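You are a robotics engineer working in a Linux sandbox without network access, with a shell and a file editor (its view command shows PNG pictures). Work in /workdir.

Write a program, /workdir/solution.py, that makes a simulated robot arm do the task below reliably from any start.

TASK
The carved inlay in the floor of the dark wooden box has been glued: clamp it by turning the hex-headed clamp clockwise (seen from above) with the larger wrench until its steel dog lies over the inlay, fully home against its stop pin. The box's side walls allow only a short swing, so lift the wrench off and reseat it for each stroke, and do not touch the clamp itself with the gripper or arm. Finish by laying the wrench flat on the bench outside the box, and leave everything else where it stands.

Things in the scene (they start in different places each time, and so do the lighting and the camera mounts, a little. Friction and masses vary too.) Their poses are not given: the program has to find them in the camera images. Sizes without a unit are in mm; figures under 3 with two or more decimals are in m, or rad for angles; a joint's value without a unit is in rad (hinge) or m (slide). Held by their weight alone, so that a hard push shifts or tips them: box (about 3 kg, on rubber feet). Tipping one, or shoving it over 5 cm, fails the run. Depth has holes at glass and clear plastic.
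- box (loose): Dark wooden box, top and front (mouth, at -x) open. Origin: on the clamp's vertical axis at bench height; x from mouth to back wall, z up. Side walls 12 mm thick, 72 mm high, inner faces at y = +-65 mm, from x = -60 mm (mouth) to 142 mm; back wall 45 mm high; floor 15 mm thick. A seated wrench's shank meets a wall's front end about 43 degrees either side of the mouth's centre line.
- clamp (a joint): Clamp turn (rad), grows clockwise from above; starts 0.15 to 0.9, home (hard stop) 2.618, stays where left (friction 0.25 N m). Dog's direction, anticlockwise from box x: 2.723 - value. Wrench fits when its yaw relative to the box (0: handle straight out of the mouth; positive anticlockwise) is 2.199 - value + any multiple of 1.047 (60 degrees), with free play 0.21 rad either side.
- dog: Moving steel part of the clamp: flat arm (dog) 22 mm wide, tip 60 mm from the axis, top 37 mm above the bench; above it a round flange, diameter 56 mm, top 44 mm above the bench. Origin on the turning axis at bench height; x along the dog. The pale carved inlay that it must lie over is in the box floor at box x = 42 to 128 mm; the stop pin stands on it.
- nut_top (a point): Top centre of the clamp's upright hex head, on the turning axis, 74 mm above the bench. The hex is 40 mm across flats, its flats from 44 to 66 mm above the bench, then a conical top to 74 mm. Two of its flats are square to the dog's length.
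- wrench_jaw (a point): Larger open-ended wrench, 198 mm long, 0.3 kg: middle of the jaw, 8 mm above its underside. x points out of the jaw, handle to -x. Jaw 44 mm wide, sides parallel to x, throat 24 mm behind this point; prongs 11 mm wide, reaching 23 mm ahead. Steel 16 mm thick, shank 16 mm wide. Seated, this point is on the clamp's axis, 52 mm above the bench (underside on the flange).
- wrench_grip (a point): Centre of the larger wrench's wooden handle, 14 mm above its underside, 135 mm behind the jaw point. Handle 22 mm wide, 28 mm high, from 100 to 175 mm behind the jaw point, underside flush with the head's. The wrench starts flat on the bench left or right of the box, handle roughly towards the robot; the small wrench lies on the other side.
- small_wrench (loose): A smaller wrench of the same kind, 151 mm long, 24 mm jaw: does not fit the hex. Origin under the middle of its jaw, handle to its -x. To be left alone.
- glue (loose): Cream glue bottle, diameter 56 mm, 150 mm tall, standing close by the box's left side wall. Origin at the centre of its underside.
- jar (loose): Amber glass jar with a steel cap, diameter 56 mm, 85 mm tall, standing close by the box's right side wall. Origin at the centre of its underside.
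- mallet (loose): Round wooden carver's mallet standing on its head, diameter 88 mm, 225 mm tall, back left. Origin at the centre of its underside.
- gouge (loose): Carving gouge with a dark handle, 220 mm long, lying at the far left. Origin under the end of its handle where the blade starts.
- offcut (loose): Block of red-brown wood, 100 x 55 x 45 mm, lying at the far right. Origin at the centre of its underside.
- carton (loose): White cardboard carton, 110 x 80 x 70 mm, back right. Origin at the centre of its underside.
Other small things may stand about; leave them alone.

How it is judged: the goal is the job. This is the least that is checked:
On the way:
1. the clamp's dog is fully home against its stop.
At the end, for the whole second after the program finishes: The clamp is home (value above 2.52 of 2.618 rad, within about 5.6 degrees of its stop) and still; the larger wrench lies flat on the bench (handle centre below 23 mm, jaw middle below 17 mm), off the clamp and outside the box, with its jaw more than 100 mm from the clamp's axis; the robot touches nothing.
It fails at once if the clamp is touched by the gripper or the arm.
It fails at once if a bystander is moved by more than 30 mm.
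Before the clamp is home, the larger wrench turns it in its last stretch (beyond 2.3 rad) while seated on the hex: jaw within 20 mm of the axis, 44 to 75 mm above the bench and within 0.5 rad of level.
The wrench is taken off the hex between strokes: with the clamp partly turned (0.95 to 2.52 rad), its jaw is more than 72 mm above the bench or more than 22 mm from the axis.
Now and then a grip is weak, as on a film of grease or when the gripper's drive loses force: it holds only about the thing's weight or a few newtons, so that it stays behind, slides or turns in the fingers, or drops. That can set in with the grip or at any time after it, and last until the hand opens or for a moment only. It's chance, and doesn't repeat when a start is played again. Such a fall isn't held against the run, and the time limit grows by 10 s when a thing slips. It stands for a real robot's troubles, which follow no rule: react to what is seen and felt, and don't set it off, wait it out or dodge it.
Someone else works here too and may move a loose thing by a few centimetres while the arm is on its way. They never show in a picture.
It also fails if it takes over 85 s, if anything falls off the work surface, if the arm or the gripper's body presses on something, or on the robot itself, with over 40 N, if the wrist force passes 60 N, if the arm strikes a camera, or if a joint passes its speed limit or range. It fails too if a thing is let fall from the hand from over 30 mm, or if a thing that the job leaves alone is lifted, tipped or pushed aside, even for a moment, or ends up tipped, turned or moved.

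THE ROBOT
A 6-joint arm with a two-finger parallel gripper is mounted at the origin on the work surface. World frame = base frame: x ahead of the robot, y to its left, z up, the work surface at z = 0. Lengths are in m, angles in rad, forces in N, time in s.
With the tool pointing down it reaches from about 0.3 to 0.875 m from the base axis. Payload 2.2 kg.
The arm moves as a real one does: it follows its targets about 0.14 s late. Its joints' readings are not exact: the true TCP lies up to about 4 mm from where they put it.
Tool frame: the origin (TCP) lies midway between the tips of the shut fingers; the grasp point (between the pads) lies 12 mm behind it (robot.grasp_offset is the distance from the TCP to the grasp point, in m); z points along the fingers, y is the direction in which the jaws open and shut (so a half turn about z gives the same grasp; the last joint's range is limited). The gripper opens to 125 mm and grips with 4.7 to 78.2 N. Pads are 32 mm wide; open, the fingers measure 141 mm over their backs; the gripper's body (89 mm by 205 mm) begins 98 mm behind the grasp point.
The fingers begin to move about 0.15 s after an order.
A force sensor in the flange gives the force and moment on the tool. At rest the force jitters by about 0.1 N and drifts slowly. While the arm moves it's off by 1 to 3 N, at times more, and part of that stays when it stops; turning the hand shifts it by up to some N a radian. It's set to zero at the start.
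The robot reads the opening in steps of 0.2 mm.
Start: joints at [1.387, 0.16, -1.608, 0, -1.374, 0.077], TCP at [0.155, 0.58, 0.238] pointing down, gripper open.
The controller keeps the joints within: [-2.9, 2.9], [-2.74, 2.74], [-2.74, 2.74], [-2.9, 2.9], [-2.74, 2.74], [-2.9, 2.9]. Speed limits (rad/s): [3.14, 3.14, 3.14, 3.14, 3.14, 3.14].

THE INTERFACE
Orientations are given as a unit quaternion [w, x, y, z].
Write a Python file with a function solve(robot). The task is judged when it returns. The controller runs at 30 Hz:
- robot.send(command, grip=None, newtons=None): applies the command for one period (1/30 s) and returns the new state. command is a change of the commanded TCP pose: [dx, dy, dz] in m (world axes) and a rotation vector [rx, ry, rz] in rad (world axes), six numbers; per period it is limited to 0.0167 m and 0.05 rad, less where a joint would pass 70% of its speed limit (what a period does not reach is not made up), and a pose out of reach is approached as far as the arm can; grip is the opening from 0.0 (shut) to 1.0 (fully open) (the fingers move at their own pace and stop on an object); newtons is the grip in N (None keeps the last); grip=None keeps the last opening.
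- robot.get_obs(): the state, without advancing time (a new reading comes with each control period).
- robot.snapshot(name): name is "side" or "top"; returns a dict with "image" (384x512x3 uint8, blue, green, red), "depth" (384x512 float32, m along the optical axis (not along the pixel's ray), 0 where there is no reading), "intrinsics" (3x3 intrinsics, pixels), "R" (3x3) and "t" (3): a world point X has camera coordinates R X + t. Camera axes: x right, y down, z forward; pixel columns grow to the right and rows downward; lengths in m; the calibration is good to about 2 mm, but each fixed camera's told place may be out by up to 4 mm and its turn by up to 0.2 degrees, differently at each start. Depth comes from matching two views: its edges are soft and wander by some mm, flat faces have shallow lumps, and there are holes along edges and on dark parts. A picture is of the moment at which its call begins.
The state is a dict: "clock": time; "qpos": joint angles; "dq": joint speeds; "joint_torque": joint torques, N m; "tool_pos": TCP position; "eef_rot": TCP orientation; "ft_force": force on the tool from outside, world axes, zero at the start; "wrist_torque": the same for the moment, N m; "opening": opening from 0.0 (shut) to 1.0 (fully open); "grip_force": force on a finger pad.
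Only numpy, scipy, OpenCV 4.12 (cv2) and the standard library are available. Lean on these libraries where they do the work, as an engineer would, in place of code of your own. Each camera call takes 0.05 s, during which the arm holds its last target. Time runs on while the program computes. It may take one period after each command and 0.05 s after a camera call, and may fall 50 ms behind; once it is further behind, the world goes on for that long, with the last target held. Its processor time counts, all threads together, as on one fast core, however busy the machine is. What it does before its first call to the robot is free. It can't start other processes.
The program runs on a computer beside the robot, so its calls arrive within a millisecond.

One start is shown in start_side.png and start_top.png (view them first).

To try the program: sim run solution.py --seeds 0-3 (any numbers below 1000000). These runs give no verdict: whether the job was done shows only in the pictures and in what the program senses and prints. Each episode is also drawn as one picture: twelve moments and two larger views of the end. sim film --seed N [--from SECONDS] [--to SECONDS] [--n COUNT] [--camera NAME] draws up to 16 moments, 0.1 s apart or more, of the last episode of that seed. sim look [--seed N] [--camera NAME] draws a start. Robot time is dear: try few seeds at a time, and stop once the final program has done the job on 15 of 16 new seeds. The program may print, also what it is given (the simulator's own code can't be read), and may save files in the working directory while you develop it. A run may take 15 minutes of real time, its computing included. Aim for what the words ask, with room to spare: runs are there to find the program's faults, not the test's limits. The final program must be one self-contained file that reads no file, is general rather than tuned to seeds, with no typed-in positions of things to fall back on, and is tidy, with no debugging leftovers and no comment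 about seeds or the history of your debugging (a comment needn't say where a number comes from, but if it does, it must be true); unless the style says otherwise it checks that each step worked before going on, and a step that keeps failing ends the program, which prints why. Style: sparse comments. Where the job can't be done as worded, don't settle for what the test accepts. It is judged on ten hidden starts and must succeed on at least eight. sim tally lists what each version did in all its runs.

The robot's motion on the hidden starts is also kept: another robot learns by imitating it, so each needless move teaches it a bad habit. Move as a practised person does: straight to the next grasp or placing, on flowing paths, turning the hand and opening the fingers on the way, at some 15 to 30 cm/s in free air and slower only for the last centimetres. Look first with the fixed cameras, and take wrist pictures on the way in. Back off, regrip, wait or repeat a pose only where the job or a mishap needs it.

View /workdir/start_side.png

View /workdir/start_top.png

```bash
cd /workdir; ls -la; sim --help; sim run --help; sim look --help; sim film --help; nproc; python3 -c "import cv2,scipy,numpy;print(cv2.__version__,scipy.__version__,numpy.__version__)"; pip list 2>/dev/null
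```

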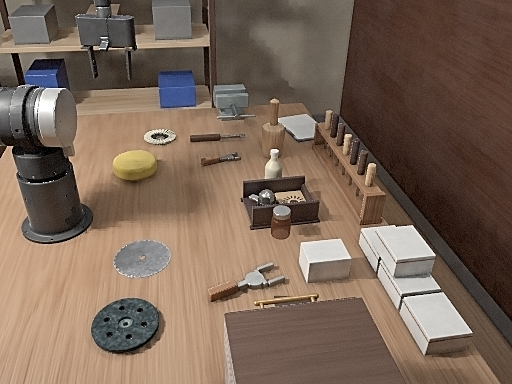

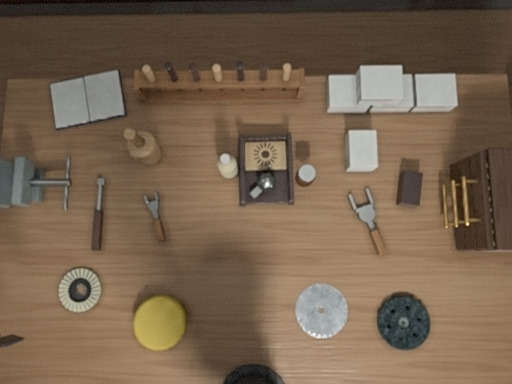

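```text
total 580
drwxr-xr-x  3 agent agent   4096 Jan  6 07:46 .
drwxr-xr-x 23 root  root    4096 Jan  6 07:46 ..
drwxr-xr-x  2 agent agent   4096 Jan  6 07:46 pics
-rw-r--r--  1 agent agent 315624 Jan  1  1970 start_side.png
-rw-r--r--  1 agent agent 259200 Jan  1  1970 start_top.png
usage: sim [-h] {run,look,film,tally} ...

positional arguments:
  {run,look,film,tally}

options:
  -h, --help            show this help message and exit
usage: sim run [-h] [--seeds SEEDS] [--film] program

positional arguments:
  program

options:
  -h, --help     show this help message and exit
  --seeds SEEDS
  --film
usage: sim look [-h] [--seed SEED] [--camera CAMERA]

options:
  -h, --help       show this help message and exit
  --seed SEED
  --camera CAMERA
usage: sim film [-h] [--seed SEED] [--from START] [--to STOP] [--n N]
                [--camera CAMERA]

options:
  -h, --help       show this help message and exit
  --seed SEED
  --from START
  --to STOP
  --n N
  --camera CAMERA
4
4.12.0 1.16.1 2.3.5
```

```bash
cd /workdir; mkdir -p data; cat > grab.py <<'E'
import pickle,os,time
def solve(robot):
    o=robot.get_obs()
    d={n:[robot.snapshot(n) for _ in range(3)] for n in("top","side")}
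    d['obs']=o
    k=len(os.listdir('data'))
    pickle.dump(d,open('data/%d_%d.pkl'%(time.time()*1000,os.getpid()),'wb'))
    print(o, robot.grasp_offset,[a for a in dir(robot) if a[0]!='_'])
    for n in("top","side"): print(n,d[n][0]['intrinsics'],d[n][0]['R'],d[n][0]['t'])
E
time sim run grab.py --seeds 0-1; ls -la data pics; sim tally
```

```text
seed 0: ran (1.6 s)
  peaks (forces smoothed over 0.04 s; joint_speed as a share of its limit): {'wrist_N': 0.13, 'joint_speed': 0.0}
  printed:
    {'clock': 0.0, 'qpos': array([ 1.38672287,  0.16011987, -1.61808746,  0.00240673, -1.37378364,
            0.07665226]), 'dq': array([ 2.25481873e-04,  2.46229788e-04, -1.71445054e-03, -6.47251247e-05,
            3.02302678e-04, -2.34090092e-04]), 'joint_torque': array([ 2.24948656e-02, -4.37512412e+01,  3.02339780e+01, -1.82423276e+00,
           -1.33847420e-01,  1.10528337e-02]), 'tool_pos': array([0.15280351, 0.57475572, 0.23286671]), 'eef_rot': array([ 0.00259656,  0.79316236,  0.60898691, -0.00465602]), 'ft_force': array([0., 0., 0.]), 'wrist_torque': array([-7.58844632e-05, -1.06771864e-03,  6.45874109e-04]), 'grip_force': 0.0, 'opening': 1.000639795265515} 0.0115 ['IKError', 'get_obs', 'grasp_offset', 'send', 'snapshot']
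    top [[406.34084316   0.         248.57969001]
     [  0.         406.34084316 193.13783879]
     [  0.           0.           1.        ]] [[-0.0058909  -0.99998072  0.0019618 ]
     [-0.98715177  0.00550203 -0.15969067]
     [ 0.1596768  -0.00287731 -0.98716515]] [-0.00824881  0.59041893  1.11941022]
    side [[462.4714784    0.         246.46685853]
     [  0.         462.4714784  181.5656264 ]
     [  0.           0.           1.        ]] [[ 0.97920554 -0.20266639  0.00910142]
     [-0.10165849 -0.52900999 -0.84250459]
     [ 0.17556211  0.82405993 -0.53861228]] [-0.58003349  0.11639423  1.36095774]
seed 1: ran (1.6 s)
  peaks (forces smoothed over 0.04 s; joint_speed as a share of its limit): {'wrist_N': 0.13, 'joint_speed': 0.0}
  printed:
    {'clock': 0.0, 'qpos': array([ 1.38674444,  0.16013963, -1.61811754,  0.00238526, -1.37377755,
            0.0767093 ]), 'dq': array([-0.00019597,  0.00054332, -0.00162456,  0.00016356,  0.00147506,
            0.00029768]), 'joint_torque': array([ 2.84550032e-02, -4.37872821e+01,  3.02475811e+01, -1.82015109e+00,
           -1.03475886e-01,  2.56535408e-02]), 'tool_pos': array([0.15279658, 0.5747431 , 0.23284034]), 'eef_rot': array([ 0.00261918,  0.79317178,  0.60897446, -0.00466516]), 'ft_force': array([0., 0., 0.]), 'wrist_torque': array([0.01237547, 0.00824983, 0.00466321]), 'grip_force': 0.0, 'opening': 1.000639795265515} 0.0115 ['IKError', 'get_obs', 'grasp_offset', 'send', 'snapshot']
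    top [[406.34084316   0.         248.57969001]
     [  0.         406.34084316 193.13783879]
     [  0.           0.           1.        ]] [[-1.99805890e-02 -9.99796369e-01 -2.82775171e-03]
     [-9.85573853e-01  2.01716277e-02 -1.68039534e-01]
     [ 1.68062356e-01 -5.70570714e-04 -9.85776201e-01]] [0.01276911 0.58870796 1.13923262]
    side [[462.4714784    0.         246.46685853]
     [  0.         462.4714784  181.5656264 ]
     [  0.           0.           1.        ]] [[ 0.97496006 -0.221217   -0.02271367]
     [-0.13971162 -0.52985646 -0.83650033]
     [ 0.17301311  0.81872778 -0.54749547]] [-0.56980561  0.14284097  1.35892303]
2 run
data:
total 16144
drwxr-xr-x 2 agent agent    4096 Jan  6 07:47 .
drwxr-xr-x 4 agent agent    4096 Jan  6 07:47 ..
-rw-r--r-- 1 agent agent 8260596 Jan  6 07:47 1799221626949_884.pkl
-rw-r--r-- 1 agent agent 8260596 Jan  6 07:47 1799221626950_883.pkl

pics:
total 8
drwxr-xr-x 2 agent agent 4096 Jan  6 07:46 .
drwxr-xr-x 4 agent agent 4096 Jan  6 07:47 ..
version 1, grab.py: 2 runs, on seeds 0-1; peak wrist force 0 N, highest fall 0 mm, largest shift of a thing to be left alone 0 mm
The program as it stands hasn't run.

real	0m2.993s
user	0m0.020s
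sys	0m0.004s
```

```bash
cd /workdir; rm data/*; cat > grab.py <<'E'
import pickle,os,time
def solve(robot):
    o=robot.get_obs()
    d={n:[robot.snapshot(n) for _ in range(3)] for n in("top","side")}
    d['obs']=o
    pickle.dump(d,open('data/new.pkl','wb'))
E
for s in 0 1 2 3 4 5 6 7 8 9 10 11; do sim run grab.py --seeds $s >/dev/null; mv data/new.pkl data/s$s.pkl; done
cat > v.py <<'E'
import pickle,cv2,numpy as np
ims=[pickle.load(open(f'data/s{s}.pkl','rb')) for s in range(12)]
for n in('top','side'):
    a=[d[n][0]['image'] for d in ims]
    cv2.imwrite(f'pics/all_{n}.png',np.vstack([np.hstack(a[i:i+3]) for i in range(0,12,3)]))
E
python3 v.py
```

View /workdir/pics/all_top.png

View /workdir/pics/all_side.png

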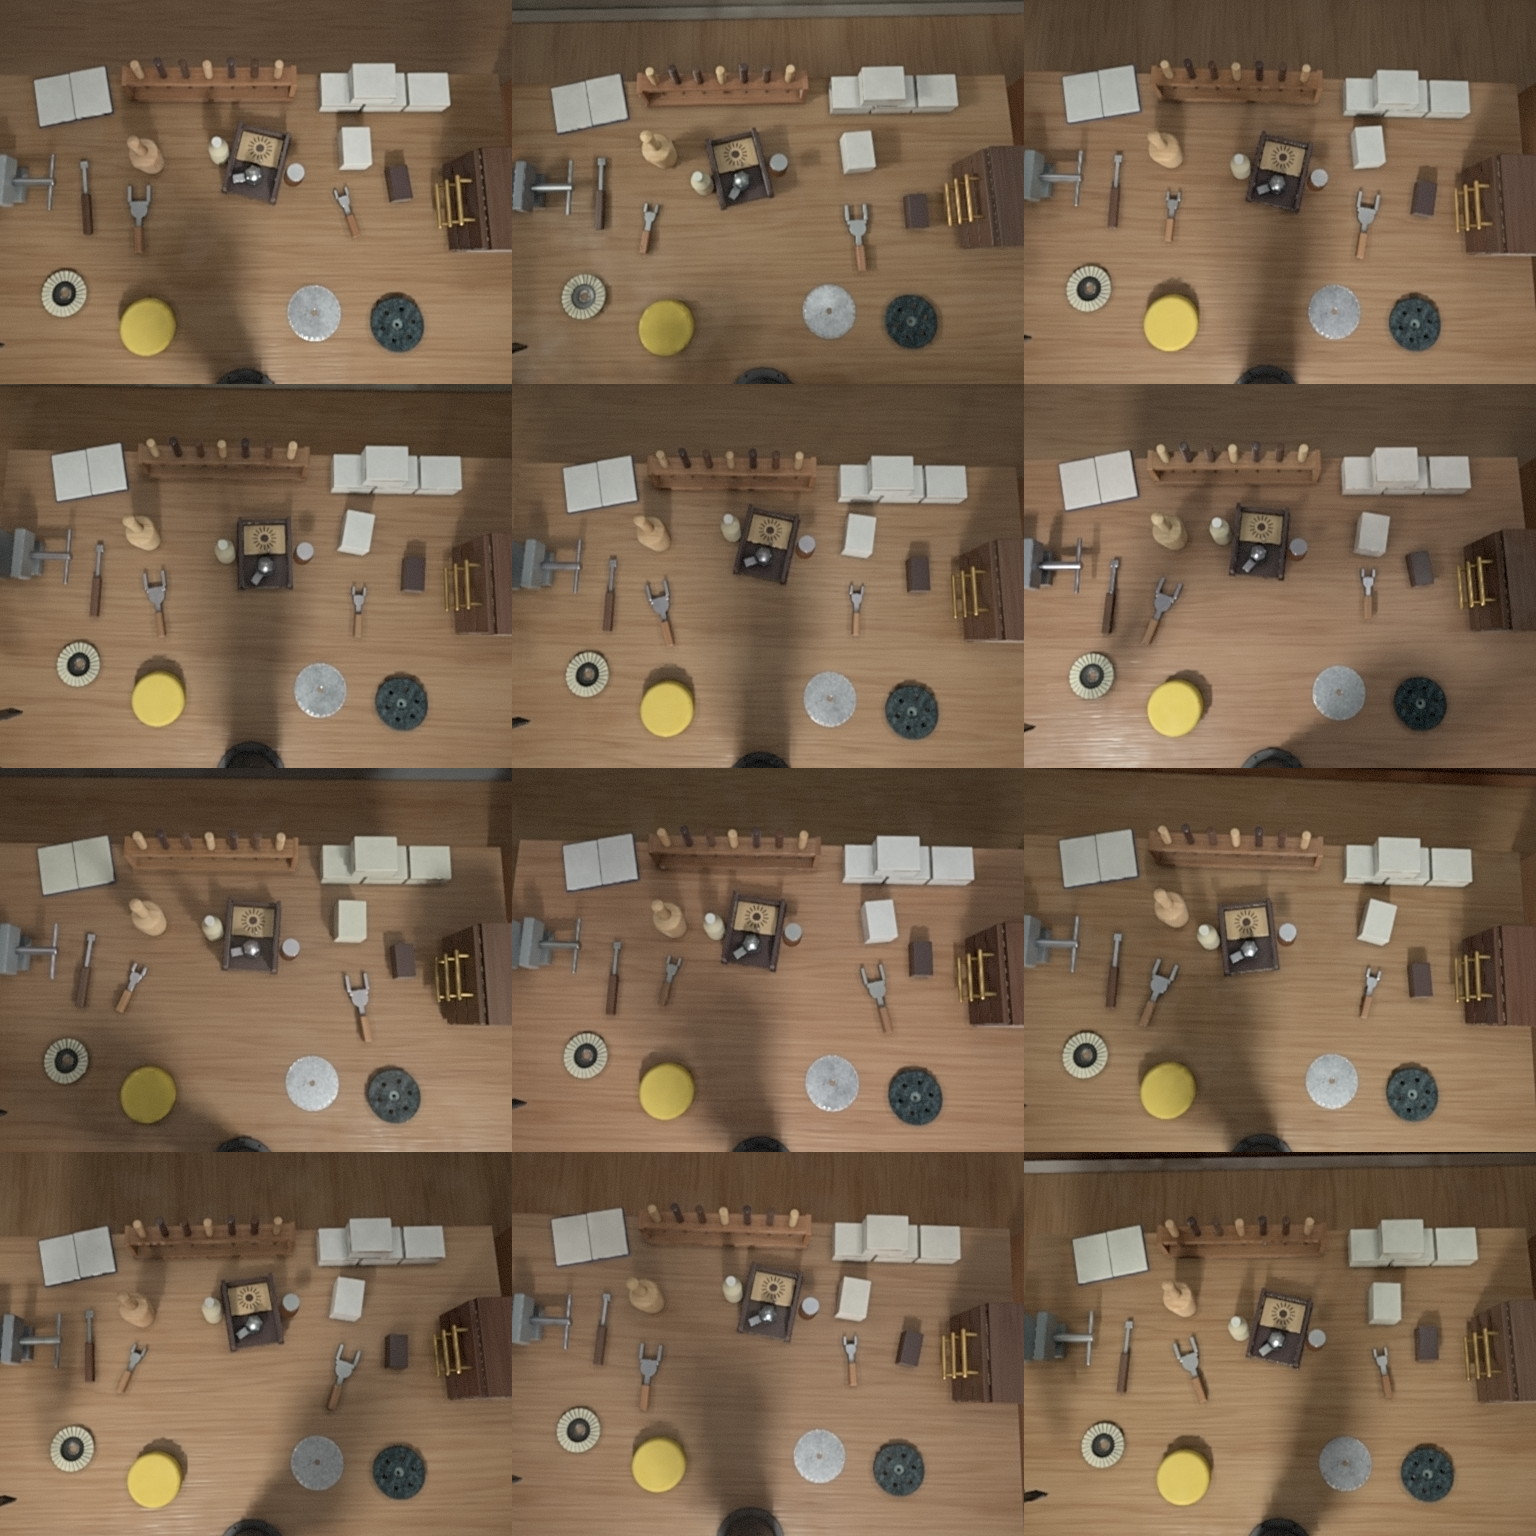

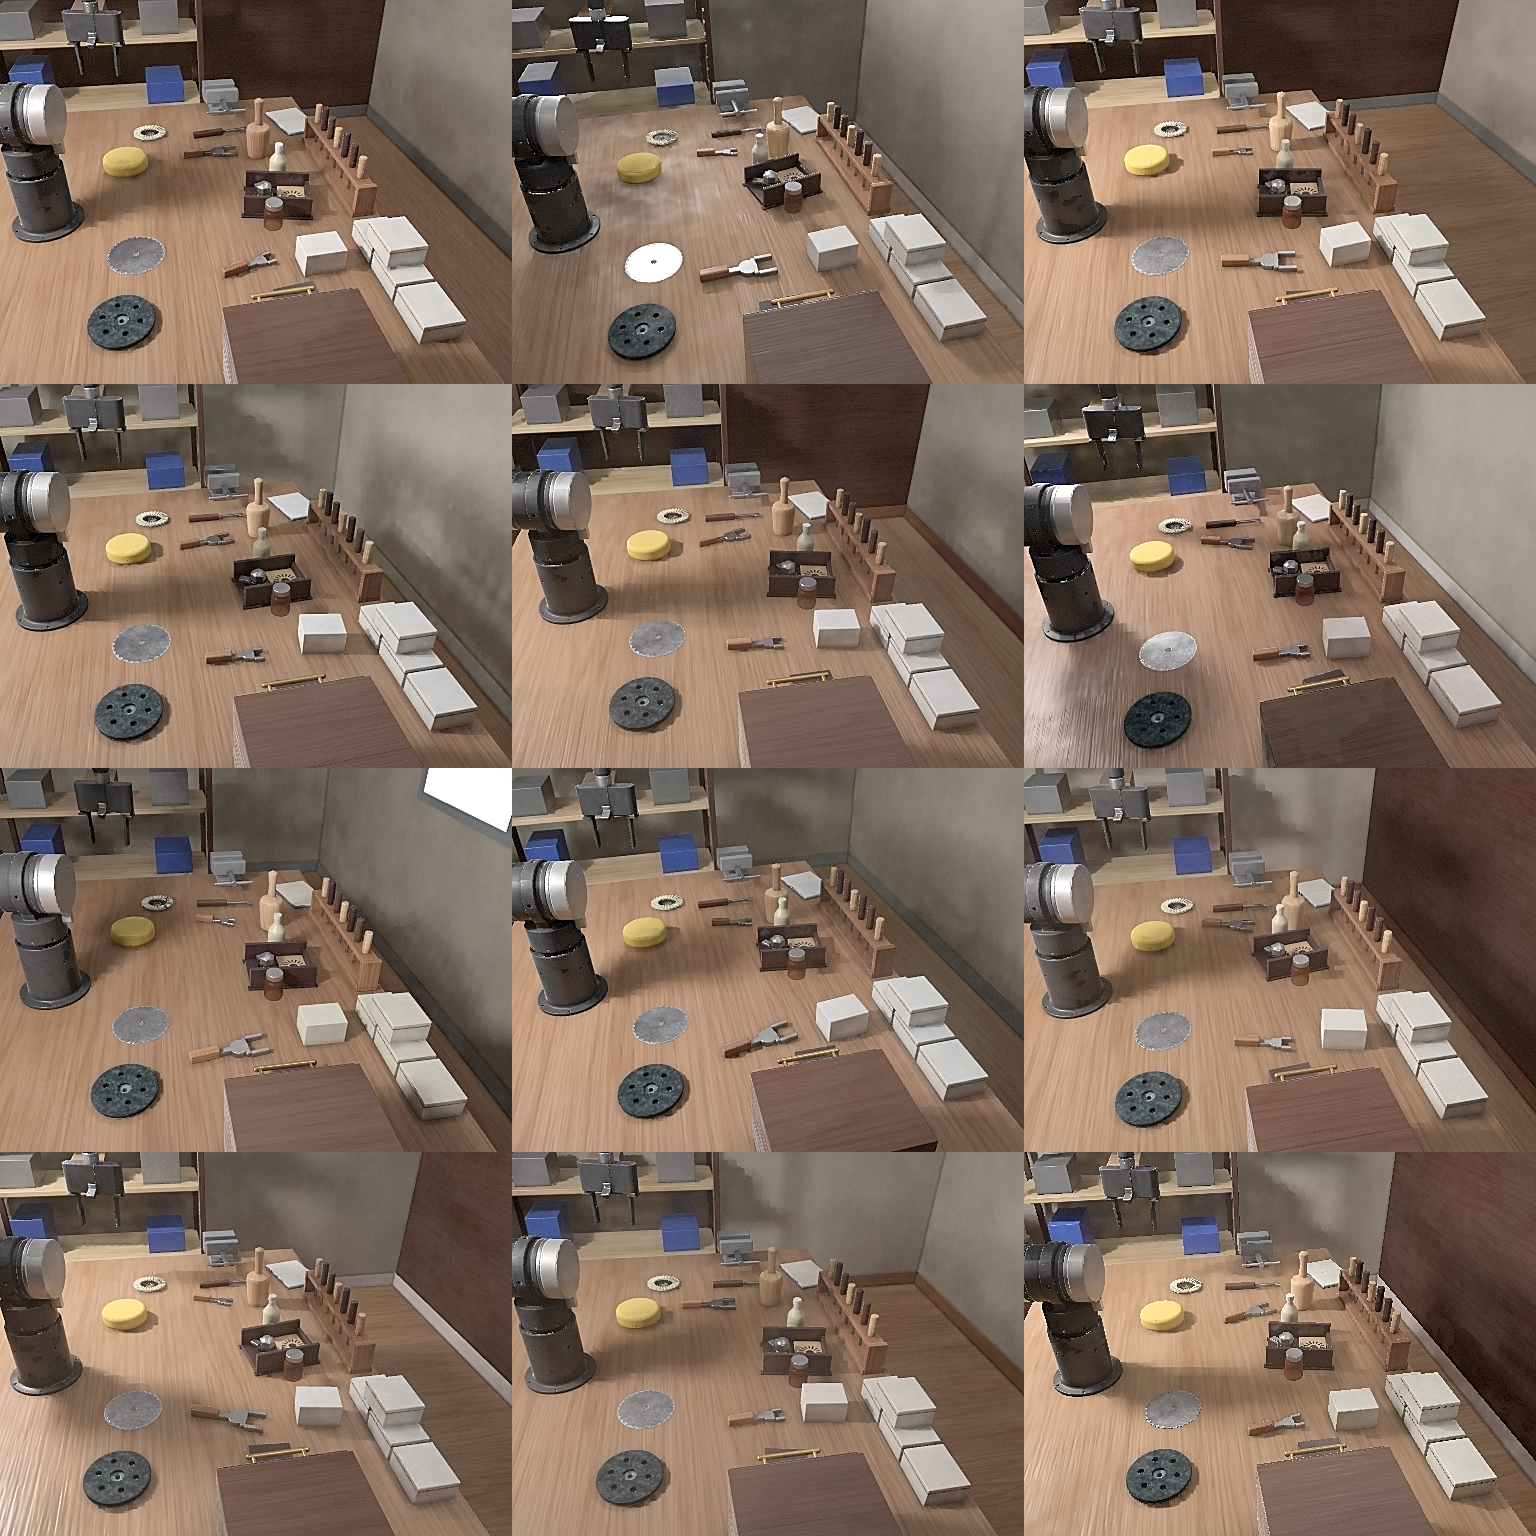

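```bash
cd /workdir; cat > v2.py <<'E'
import pickle,cv2,numpy as np
def cloud(s):
    K=s['intrinsics'];v,u=np.mgrid[:384,:512];d=s['depth']
    P=np.stack([(u-K[0,2])/K[0,0]*d,(v-K[1,2])/K[1,1]*d,d],-1)
    return (P-s['t'])@s['R']
rows=[]
for k in (0,1,5,6):
    d=pickle.load(open(f'data/s{k}.pkl','rb'));s=d['top'][0]
    z=cloud(s)[...,2];h=cv2.applyColorMap(np.clip((z+.01)/.1*255,0,255).astype('u1'),cv2.COLORMAP_TURBO);h[s['depth']==0]=0
    c=lambda a:cv2.resize(a[110:280,110:380],None,fx=3,fy=3,interpolation=cv2.INTER_NEAREST)
    rows.append(np.hstack([c(s['image']),c(h)]))
    print(np.std(d['top'][0]['depth'][250:280,200:280]-d['top'][1]['depth'][250:280,200:280]),z[250:280,200:280].mean(),z[250:280,200:280].std(),np.std(d['top'][0]['image'][250:280,200:280]*1.-d['top'][1]['image'][250:280,200:280]))
cv2.imwrite('pics/z.png',np.vstack(rows))
rows=[]
for k in (0,1,5,6):
    d=pickle.load(open(f'data/s{k}.pkl','rb'));s=d['top'][0]
    a=cv2.resize(s['image'][115:215,195:305],None,fx=5,fy=5,interpolation=cv2.INTER_CUBIC)
    s=d['side'][0]
    z=cloud(s)[...,2];h=cv2.applyColorMap(np.clip((z+.01)/.1*255,0,255).astype('u1'),cv2.COLORMAP_TURBO);h[s['depth']==0]=0
    c=lambda a:cv2.resize(a[140:240,220:330],None,fx=5,fy=5,interpolation=cv2.INTER_CUBIC)
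    rows.append(np.hstack([a,c(s['image']),c(h)]))
cv2.imwrite('pics/z2.png',np.vstack(rows))
E
python3 v2.py
```

View /workdir/pics/z.png

View /workdir/pics/z2.png

```text
0.104572214 0.007572370226006665 0.064511162302514 2.861201586352649
0.10436054 0.0024079426810969394 0.07057745856291765 2.548897365092949
0.1142674 0.002873269840905716 0.05537467579155986 2.173295198022329
0.11437087 0.008478150036202333 0.07804410725900726 2.344612614920258
```

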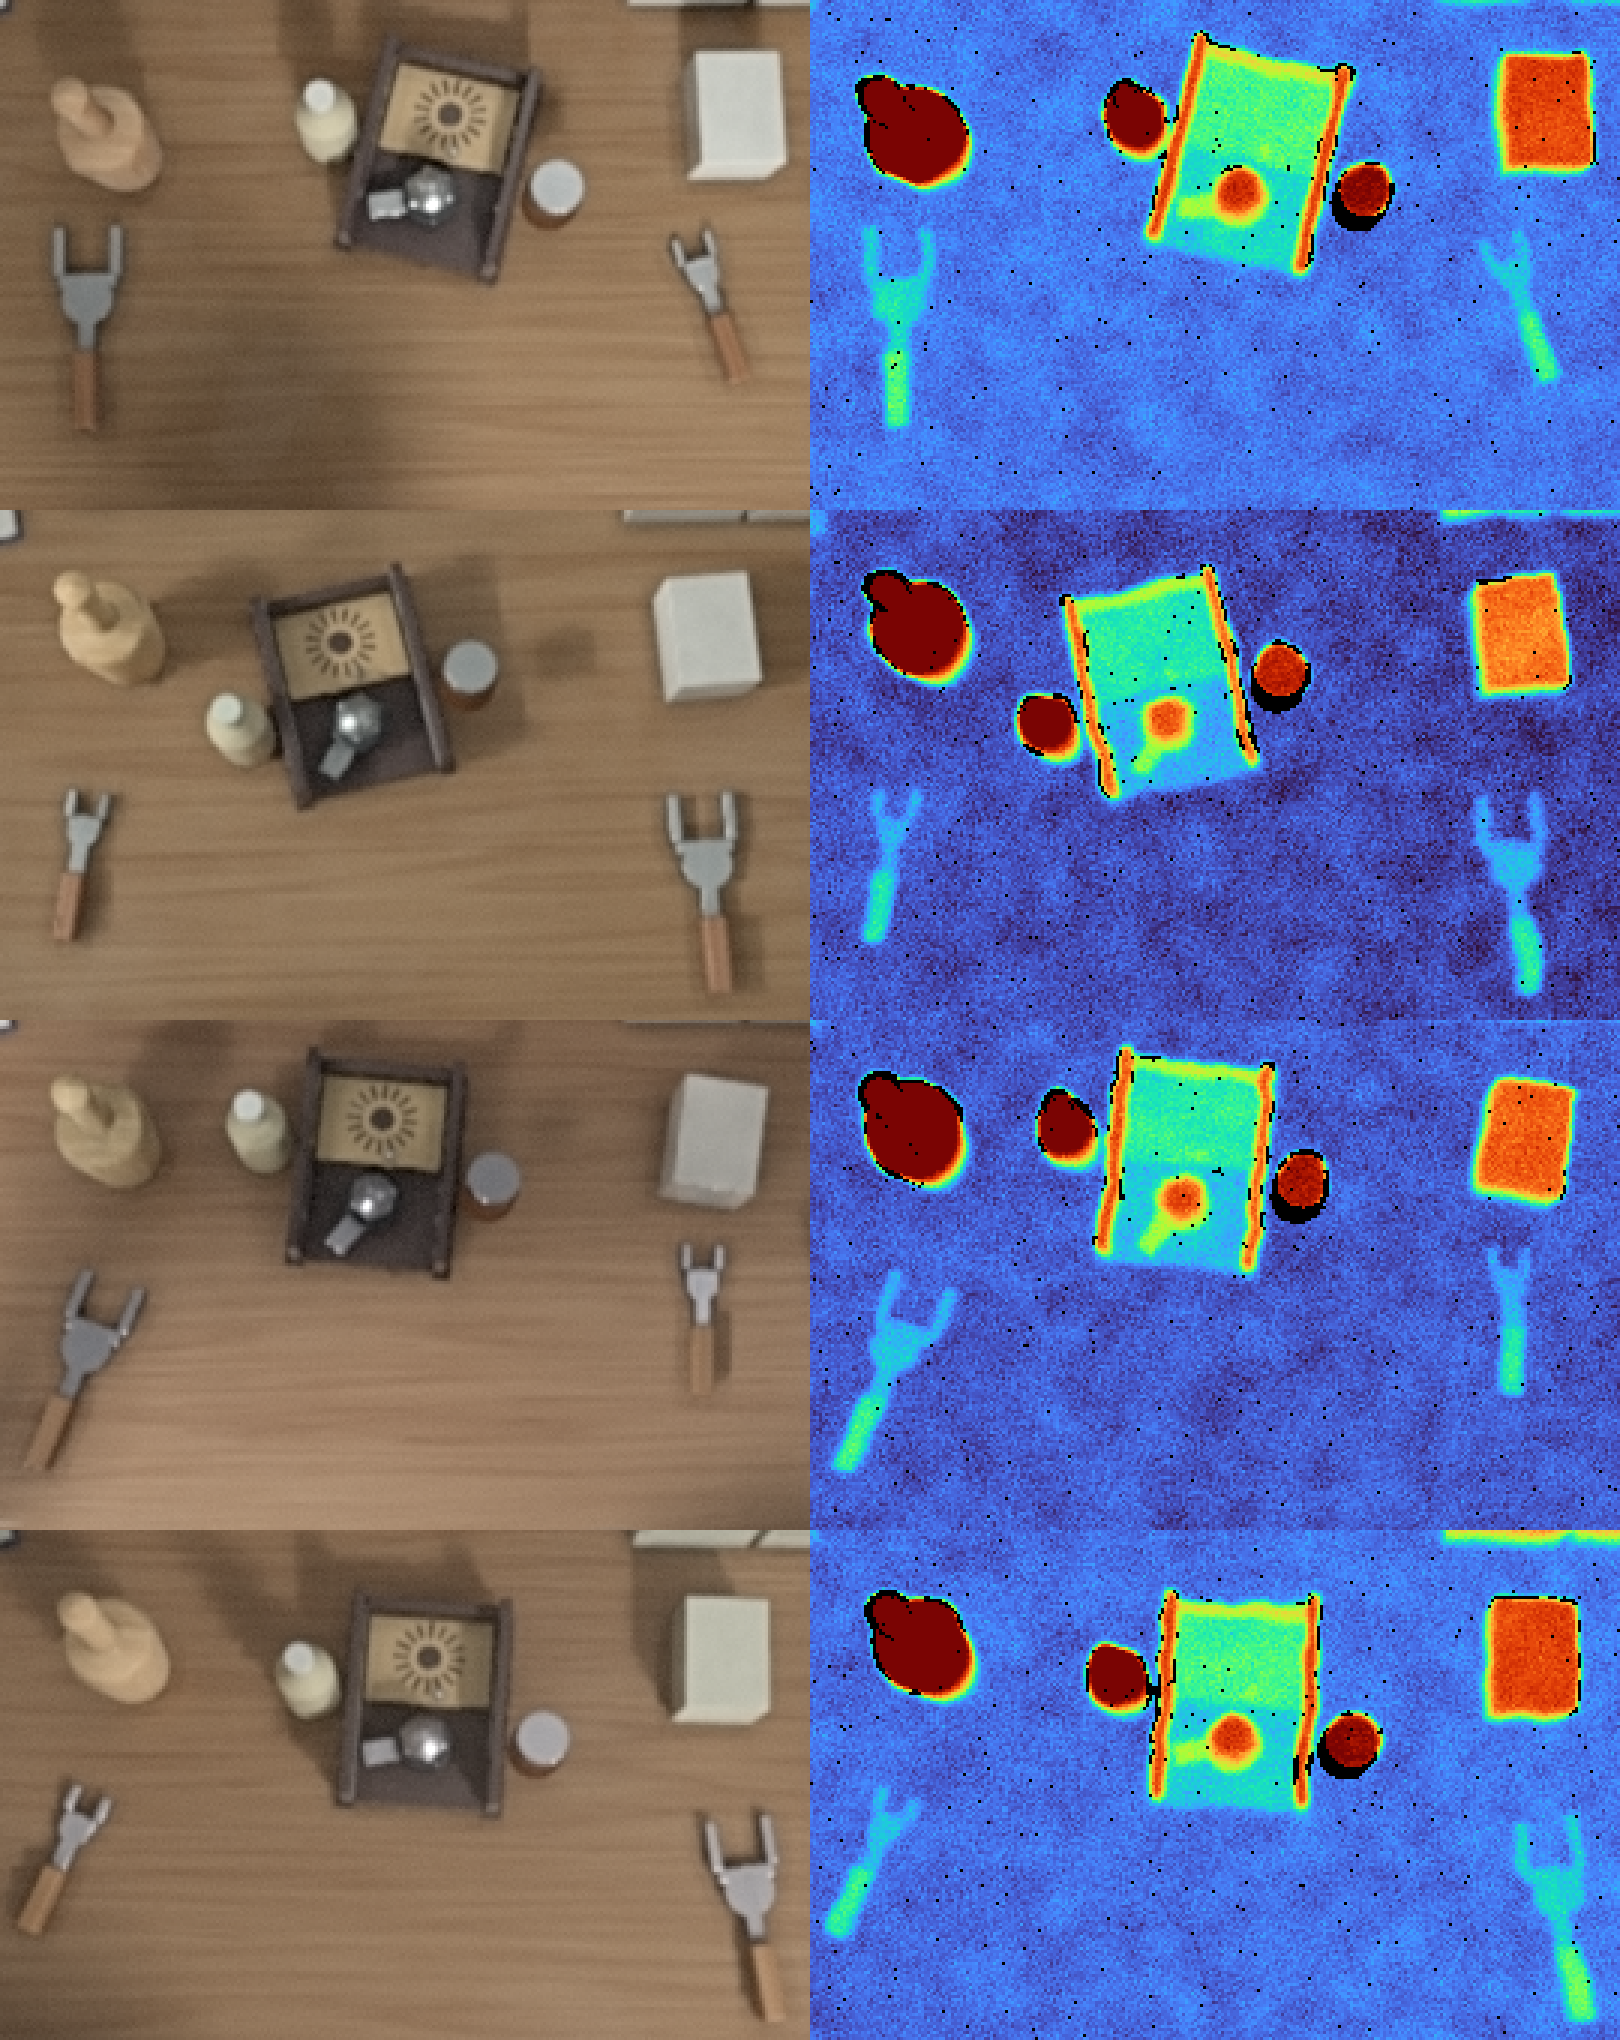

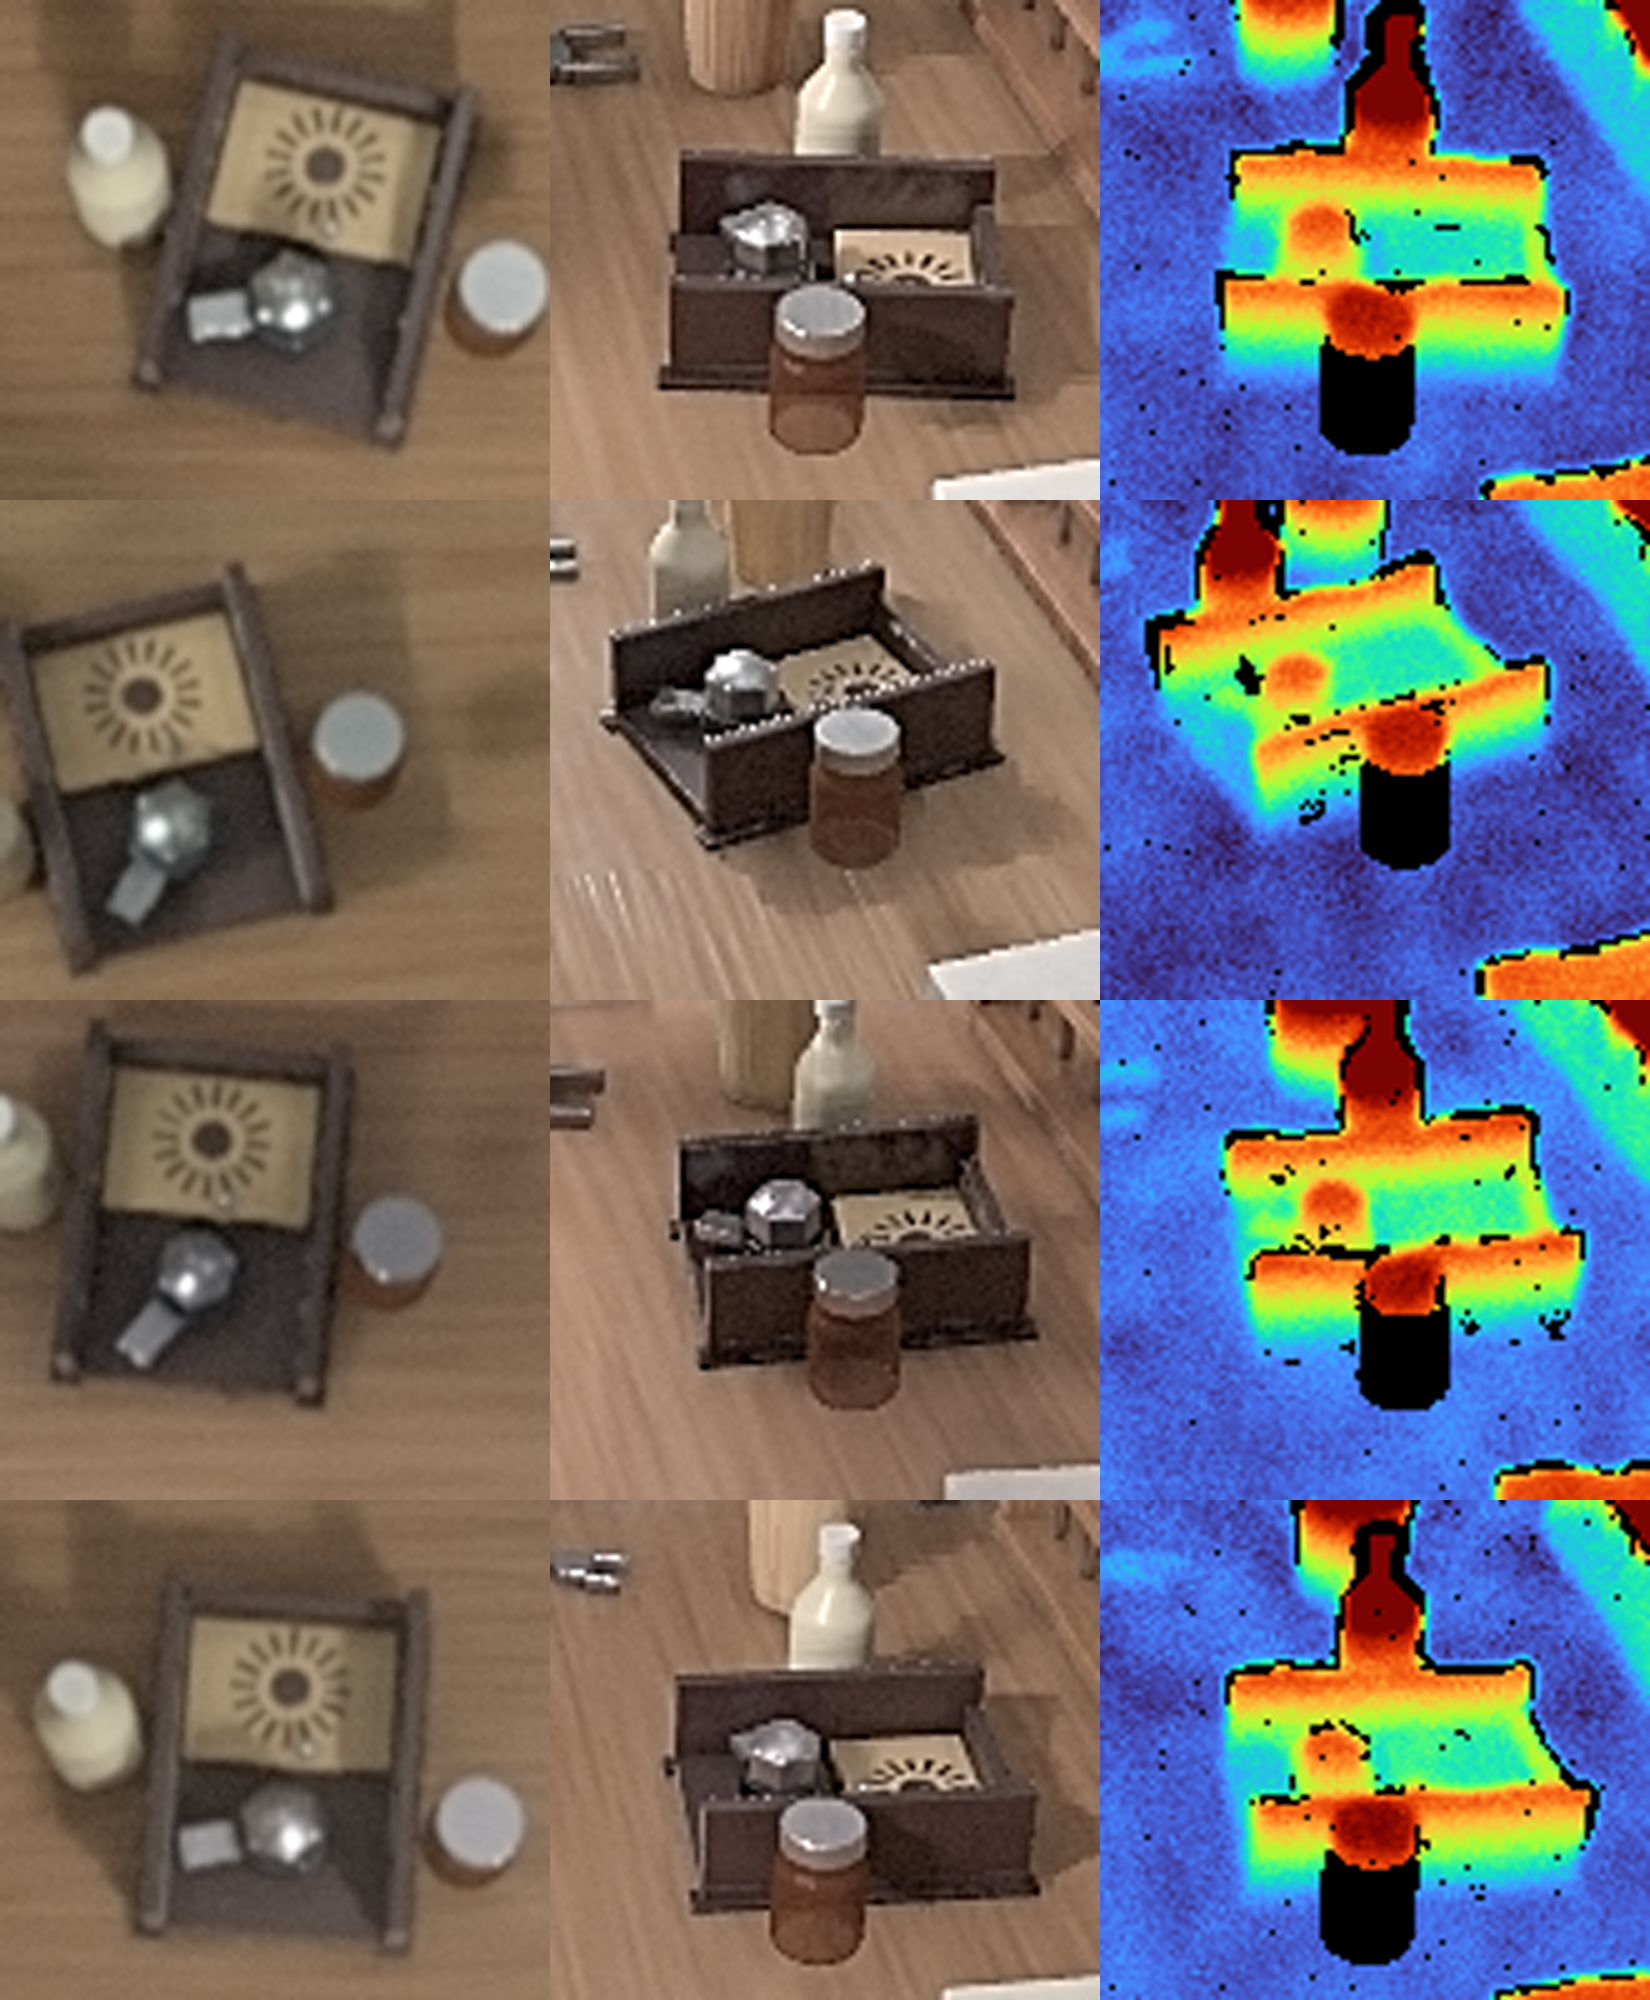

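```bash
cd /workdir; cat > per.py <<'E'
import cv2, numpy as np
from scipy.spatial.transform import Rotation as Rot
cv2.setNumThreads(1)
def rots(p):
    return Rot.from_euler('ZYX',p[...,3:6]).as_matrix()
class View:
    def __init__(s,shot,cal=None):
        s.K=shot['intrinsics'];s.img=shot['image']
        d=shot['depth'];s.depth=np.where(d>0,d,cv2.medianBlur(d,3))
        s.R=shot['R'];s.eye=-s.R.T@shot['t']
        for _ in range(2):
            P=s.cloud(4).reshape(-1,3)
            P=P[(P[:,0]>.1)&(P[:,0]<.8)&(abs(P[:,1])<.55)&(abs(P[:,2])<.012)]
            A=np.c_[P[:,:2]-s.eye[:2],np.ones(len(P))];k=np.ones(len(P),bool)
            for tol in(.005,.003,.003):
                c=np.linalg.lstsq(A[k],P[k,2],rcond=None)[0];k=abs(A@c-P[:,2])<tol
            if _==0:s.c=c
            s.R=s.R@Rot.from_rotvec([-c[1],c[0],0]).as_matrix().T;s.eye=s.eye-[0,0,c[2]]
    def cloud(s,st=1):
        v,u=np.mgrid[:384:st,:512:st];d=s.depth[::st,::st];d=np.where(d>0,d,np.nan);K=s.K
        return np.stack([(u-K[0,2])/K[0,0]*d,(v-K[1,2])/K[1,1]*d,d],-1)@s.R+s.eye
    def proj(s,poses,pts):
        M=s.K@s.R
        A=np.concatenate([M@rots(poses),((poses[:,:3]-s.eye)@M.T)[:,:,None]],2).astype('f4')
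        q=(A.reshape(-1,4)@np.c_[pts,np.ones(len(pts))].T.astype('f4')).reshape(len(poses),3,-1)
        return q[:,0]/q[:,2],q[:,1]/q[:,2],q[:,2]
    def score(s,m,poses):
        u,v,z=s.proj(poses,np.vstack(m));d=cv2.remap(s.depth,u,v,cv2.INTER_NEAREST)
        e=(z-d)*1000;n=len(m[0])
        return np.interp(e[:,:n],[-14,-2,2,12],[-1,1,1,0]).mean(1)+np.interp(e[:,n:],[-12,0,15,40],[1,-1,-1,0]).mean(1)*.5
def grid(xs,ys,z): return np.array([(x,y,z) for x in xs for y in ys],float)/1000
L=np.linspace
WR=(np.vstack([grid(L(-20,18,6),[-27.5,27.5],15),grid([-30,-38],L(-24,24,5),16),grid([-48],[-14,0,14],16),grid(L(-58,-92,5),[0],16),grid(L(-106,-169,8),[-4,4],28)]),
    np.vstack([grid(L(-36,20,6),[-41,41],14),grid(L(-15,20,5),[-14,14],14),grid([-16],[-6,6],14),grid([30],[-27,27],14),grid(L(-72,-92,3),[-16,16],14),grid(L(-106,-169,7),[-19,19],22),grid([-183],[-5,5],22)]))
a=L(0,2*np.pi,12,endpoint=False);ring=lambda r,z:np.c_[r*np.cos(a),r*np.sin(a),z+0*a]/1000
BOX=(np.vstack([grid(L(-54,136,14),[-71,71],71),grid([136],L(-50,50,6),44),grid([55,115],L(-40,40,3),24),ring(8,72),ring(15,68)]),
     np.vstack([grid(L(-54,136,10),[-83,-59,59,83],62),grid([-67,149],[-71,71],62),ring(29,62)]))
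DOG=(grid(L(34,54,4),[-5,0,5],36),np.vstack([grid(L(38,54,4),[-18,18],33)]))
rng=np.random.default_rng(0)
def refine(f,p,sp,it=6,n=150):
    p=np.atleast_2d(p);sp=np.array(sp,float)
    for i in range(it):
        c=p[rng.integers(len(p),size=n)]+rng.normal(size=(n,6))*sp;c[:len(p)]=p
        sc=f(c);p=c[np.argsort(-sc)[:8]];sp*=.65
    p=p.mean(0);return p,f(p[None])[0]
def search(V,m,anchor,zr,yaws):
    P=V.cloud(2).reshape(-1,3);P=P[(P[:,2]>zr[0])&(P[:,2]<zr[1])&(P[:,0]>.25)&(P[:,0]<.8)&(abs(P[:,1])<.5)]
    c=np.array([[x-anchor*np.cos(w),y-anchor*np.sin(w),0,w,0,0] for x,y,_ in P for w in yaws])
    sc=np.concatenate([V.score(m,c[i:i+4000]) for i in range(0,len(c),4000)])
    return refine(lambda p:V.score(m,p),c[sc.argmax()],[.004,.004,0,.05,0,0])
def ortho(V,p,xs,ys,z,im=None):
    g=grid(xs,ys,z);u,v,_=V.proj(p[None],g)
    return cv2.remap(V.img if im is None else im,u.reshape(len(xs),-1),v.reshape(len(xs),-1),cv2.INTER_CUBIC)
if __name__=='__main__':
    import pickle,time
    B=[];W=[];H=[];D=[]
    for k in range(12):
        d=pickle.load(open(f'data/s{k}.pkl','rb'));out=[]
        for i in range(2):
            V=View(d['top'][i]);t=time.time()
            b,sb=search(V,BOX,0,(.066,.08),L(-.6,.6,9));w,sw=search(V,WR,-.135,(.022,.034),L(-.8,.8,13))
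            c=np.tile(b,(200,1));c[:,3]+=L(0,3,200);sc=V.score(DOG,c);dg=c[sc>sc.max()-.05].mean(0)
            print(k,np.round(V.c,4),b.round(4)[[0,1,3]],round(sb,2),w.round(4)[[0,1,3]],round(sw,2),round(2.723-dg[3]+b[3],3),round(sc.max(),2),round(time.time()-t,2))
        Z=np.nan_to_num(V.cloud()[...,2]).astype('f4')
        B.append(ortho(V,b,L(160,-80,961),L(100,-100,801),25));W.append(ortho(V,w,L(50,-190,961),L(50,-50,401),16));D.append(ortho(V,dg,L(160,-80,961),L(50,-50,401),37))
        H.append(ortho(V,b,L(130,-70,21),[40,20,0,-20,-40],25,Z))
    print((np.median(H,0)*1000).round())
    im=np.hstack([np.mean(x,0) for x in(B,W,D)]);im=np.clip(im*1.5,0,255).astype('u1')
    im[::40,::4]=255;im[::4,::40]=255
    cv2.imwrite('pics/avg.png',im)
E
python3 per.py
```

View /workdir/pics/avg.png

```text
0 [0.0005 0.0013 0.0045] [ 0.6417 -0.0258 -0.2458] 1.36 [0.5955 0.3076 0.0278] 1.33 0.741 1.47 0.07
0 [0.0008 0.0014 0.0045] [ 0.6436 -0.0271 -0.2312] 1.26 [0.596  0.3088 0.0405] 1.35 0.68 1.45 0.05
1 [-0.0013  0.0041 -0.0016] [0.6276 0.0519 0.1995] 1.29 [ 0.5327 -0.2861  0.0363] 1.38 0.423 1.25 0.04
1 [-0.0015  0.0037 -0.0015] [0.6298 0.0541 0.1765] 1.27 [ 0.5347 -0.2862  0.0396] 1.39 0.386 1.43 0.04
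2 [ 0.0025 -0.0001  0.0021] [ 0.6167 -0.0201 -0.2109] 1.29 [ 0.5777 -0.2982 -0.1725] 1.3 0.645 1.36 0.04
2 [ 0.0027 -0.0003  0.0021] [ 0.6169 -0.02   -0.2126] 1.31 [ 0.579  -0.2993 -0.1892] 1.31 0.6 1.38 0.04
3 [ 0.0006 -0.0018 -0.0016] [ 0.6004 -0.0285  0.0226] 1.23 [0.5626 0.3036 0.1743] 1.36 0.243 1.45 0.04
3 [ 0.0004 -0.002  -0.0016] [ 0.603  -0.0268  0.0377] 1.35 [0.5626 0.3047 0.1736] 1.42 0.213 1.35 0.04
4 [-0.001  -0.0005 -0.0008] [ 0.6576 -0.0009 -0.1911] 1.32 [0.5575 0.3235 0.3167] 1.41 0.649 1.42 0.04
4 [-0.0007 -0.0003 -0.0006] [ 0.6572  0.     -0.207 ] 1.29 [0.558  0.3217 0.2981] 1.33 0.65 1.49 0.04
5 [-0.001   0.0005  0.0005] [ 0.6505  0.0337 -0.1268] 1.27 [ 0.5562  0.2968 -0.3761] 1.38 0.154 1.41 0.04
5 [-0.0006  0.0002  0.0005] [ 0.6509  0.0327 -0.1041] 1.3 [ 0.5588  0.2988 -0.3576] 1.37 0.16 1.44 0.04
6 [ 0.0005 -0.0032  0.0037] [ 0.6299 -0.0135 -0.0573] 1.07 [ 0.5407 -0.3254  0.1457] 1.35 0.929 1.41 0.04
6 [ 0.0006 -0.0032  0.0036] [ 0.6297 -0.0158 -0.0527] 1.15 [ 0.5405 -0.3275  0.1386] 1.4 0.906 1.46 0.05
7 [ 0.0027 -0.0004 -0.004 ] [ 0.6324  0.0432 -0.151 ] 1.34 [ 0.5606 -0.3165  0.2513] 1.37 0.348 1.42 0.04
7 [ 0.0023 -0.0009 -0.004 ] [ 0.6331  0.0431 -0.1429] 1.26 [ 0.5599 -0.3169  0.2534] 1.36 0.36 1.47 0.04
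8 [ 0.0002  0.0006 -0.    ] [0.62   0.0511 0.1308] 1.34 [ 0.5603  0.3004 -0.2998] 1.37 0.82 1.44 0.04
8 [ 0.0004  0.0007 -0.0002] [0.6203 0.0502 0.1479] 1.3 [ 0.5599  0.3    -0.321 ] 1.4 0.786 1.37 0.04
9 [ 0.0006 -0.0004 -0.0032] [ 0.6593 -0.0216  0.1195] 1.21 [ 0.5665 -0.303  -0.3945] 1.37 0.65 1.45 0.04
9 [ 0.0011 -0.0005 -0.0033] [ 0.6592 -0.0213  0.1243] 1.26 [ 0.566  -0.3019 -0.3608] 1.4 0.628 1.47 0.04
10 [-0.0006  0.0023  0.0008] [ 0.6602 -0.0364 -0.1627] 1.21 [ 0.544   0.3104 -0.0681] 1.37 0.547 1.34 0.04
10 [-0.0004  0.0019  0.0007] [ 0.6596 -0.0352 -0.1724] 1.2 [ 0.5452  0.3109 -0.0624] 1.33 0.59 1.27 0.04
11 [-0.0026 -0.0011  0.0022] [ 6.049e-01  4.000e-04 -2.355e-01] 1.38 [0.5935 0.2803 0.343 ] 1.41 0.334 1.45 0.05
11 [-0.0029 -0.0007  0.0023] [ 6.066e-01  5.000e-04 -2.274e-01] 1.37 [0.5916 0.2789 0.357 ] 1.32 0.326 1.42 0.04
[[27. 26. 26. 27. 27.]
 [25. 25. 25. 26. 25.]
 [25. 25. 25. 26. 26.]
 [27. 26. 26. 25. 25.]
 [26. 26. 25. 24. 25.]
 [26. 26. 25. 25. 26.]
 [25. 25. 26. 24. 25.]
 [27. 25. 26. 25. 26.]
 [24. 24. 25. 26. 25.]
 [19. 17. 17. 18. 20.]
 [16. 20. 50. 16. 15.]
 [15. 46. 72. 40. 15.]
 [17. 57. 74. 58. 16.]
 [18. 55. 73. 56. 16.]
 [25. 45. 65. 39. 15.]
 [32. 35. 43. 20. 15.]
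 [32. 19. 16. 14. 15.]
 [18. 16. 14. 15. 15.]
 [15. 14. 14. 16. 15.]
 [11.  8. 10.  9.  8.]
 [-0.  1.  1. -0.  1.]]
```

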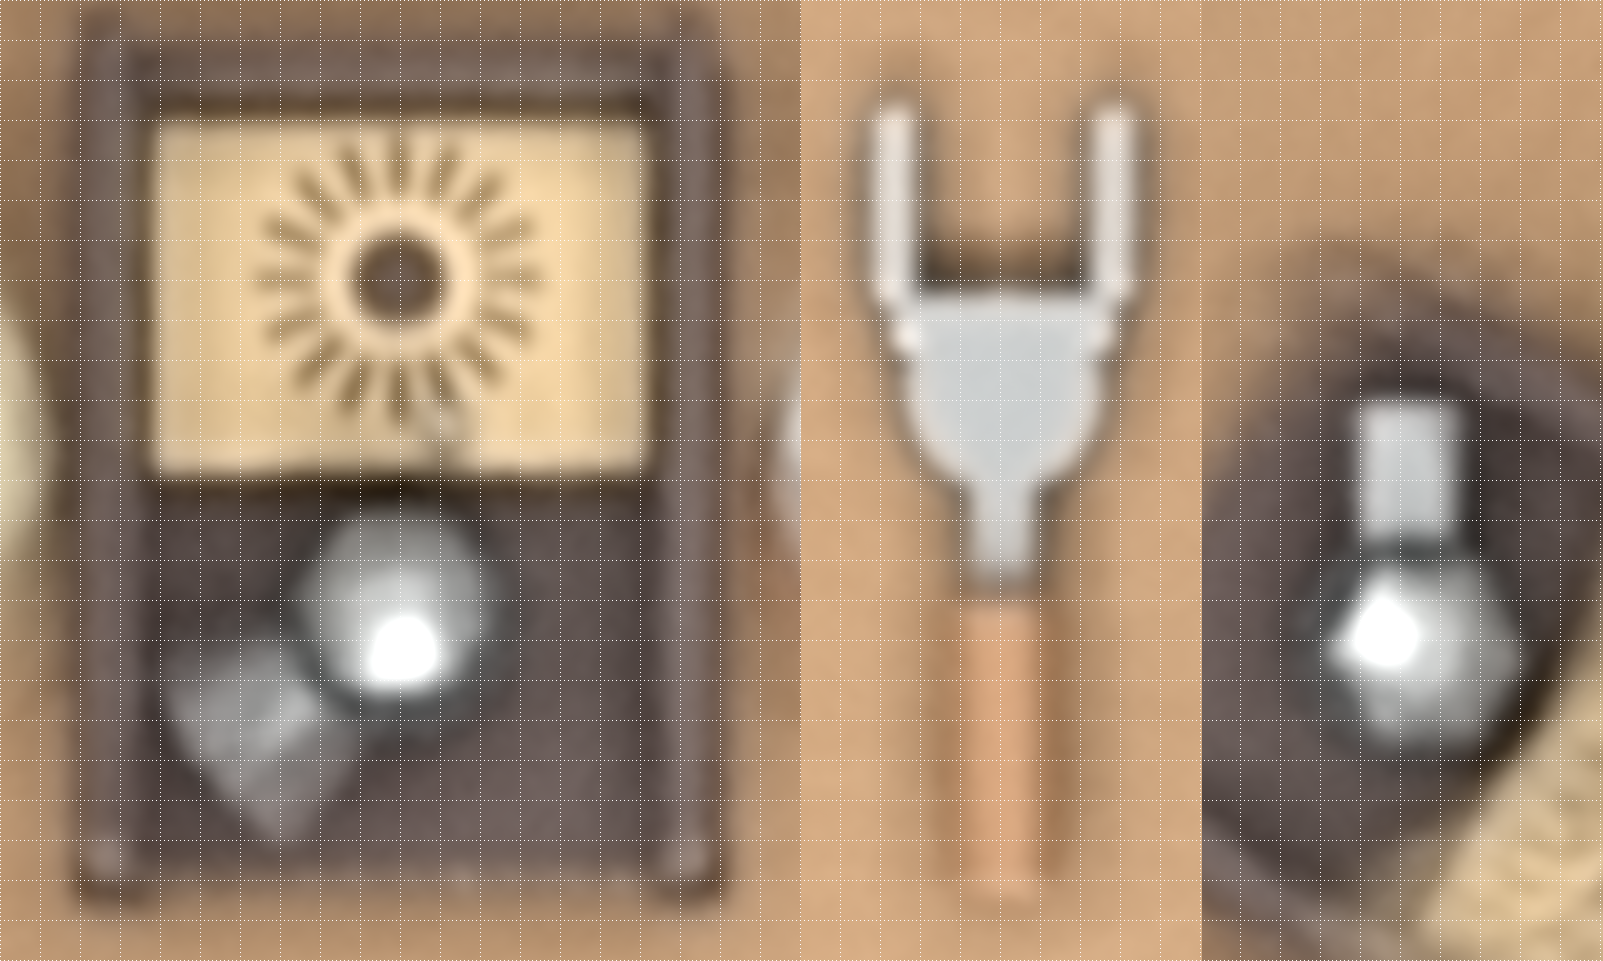

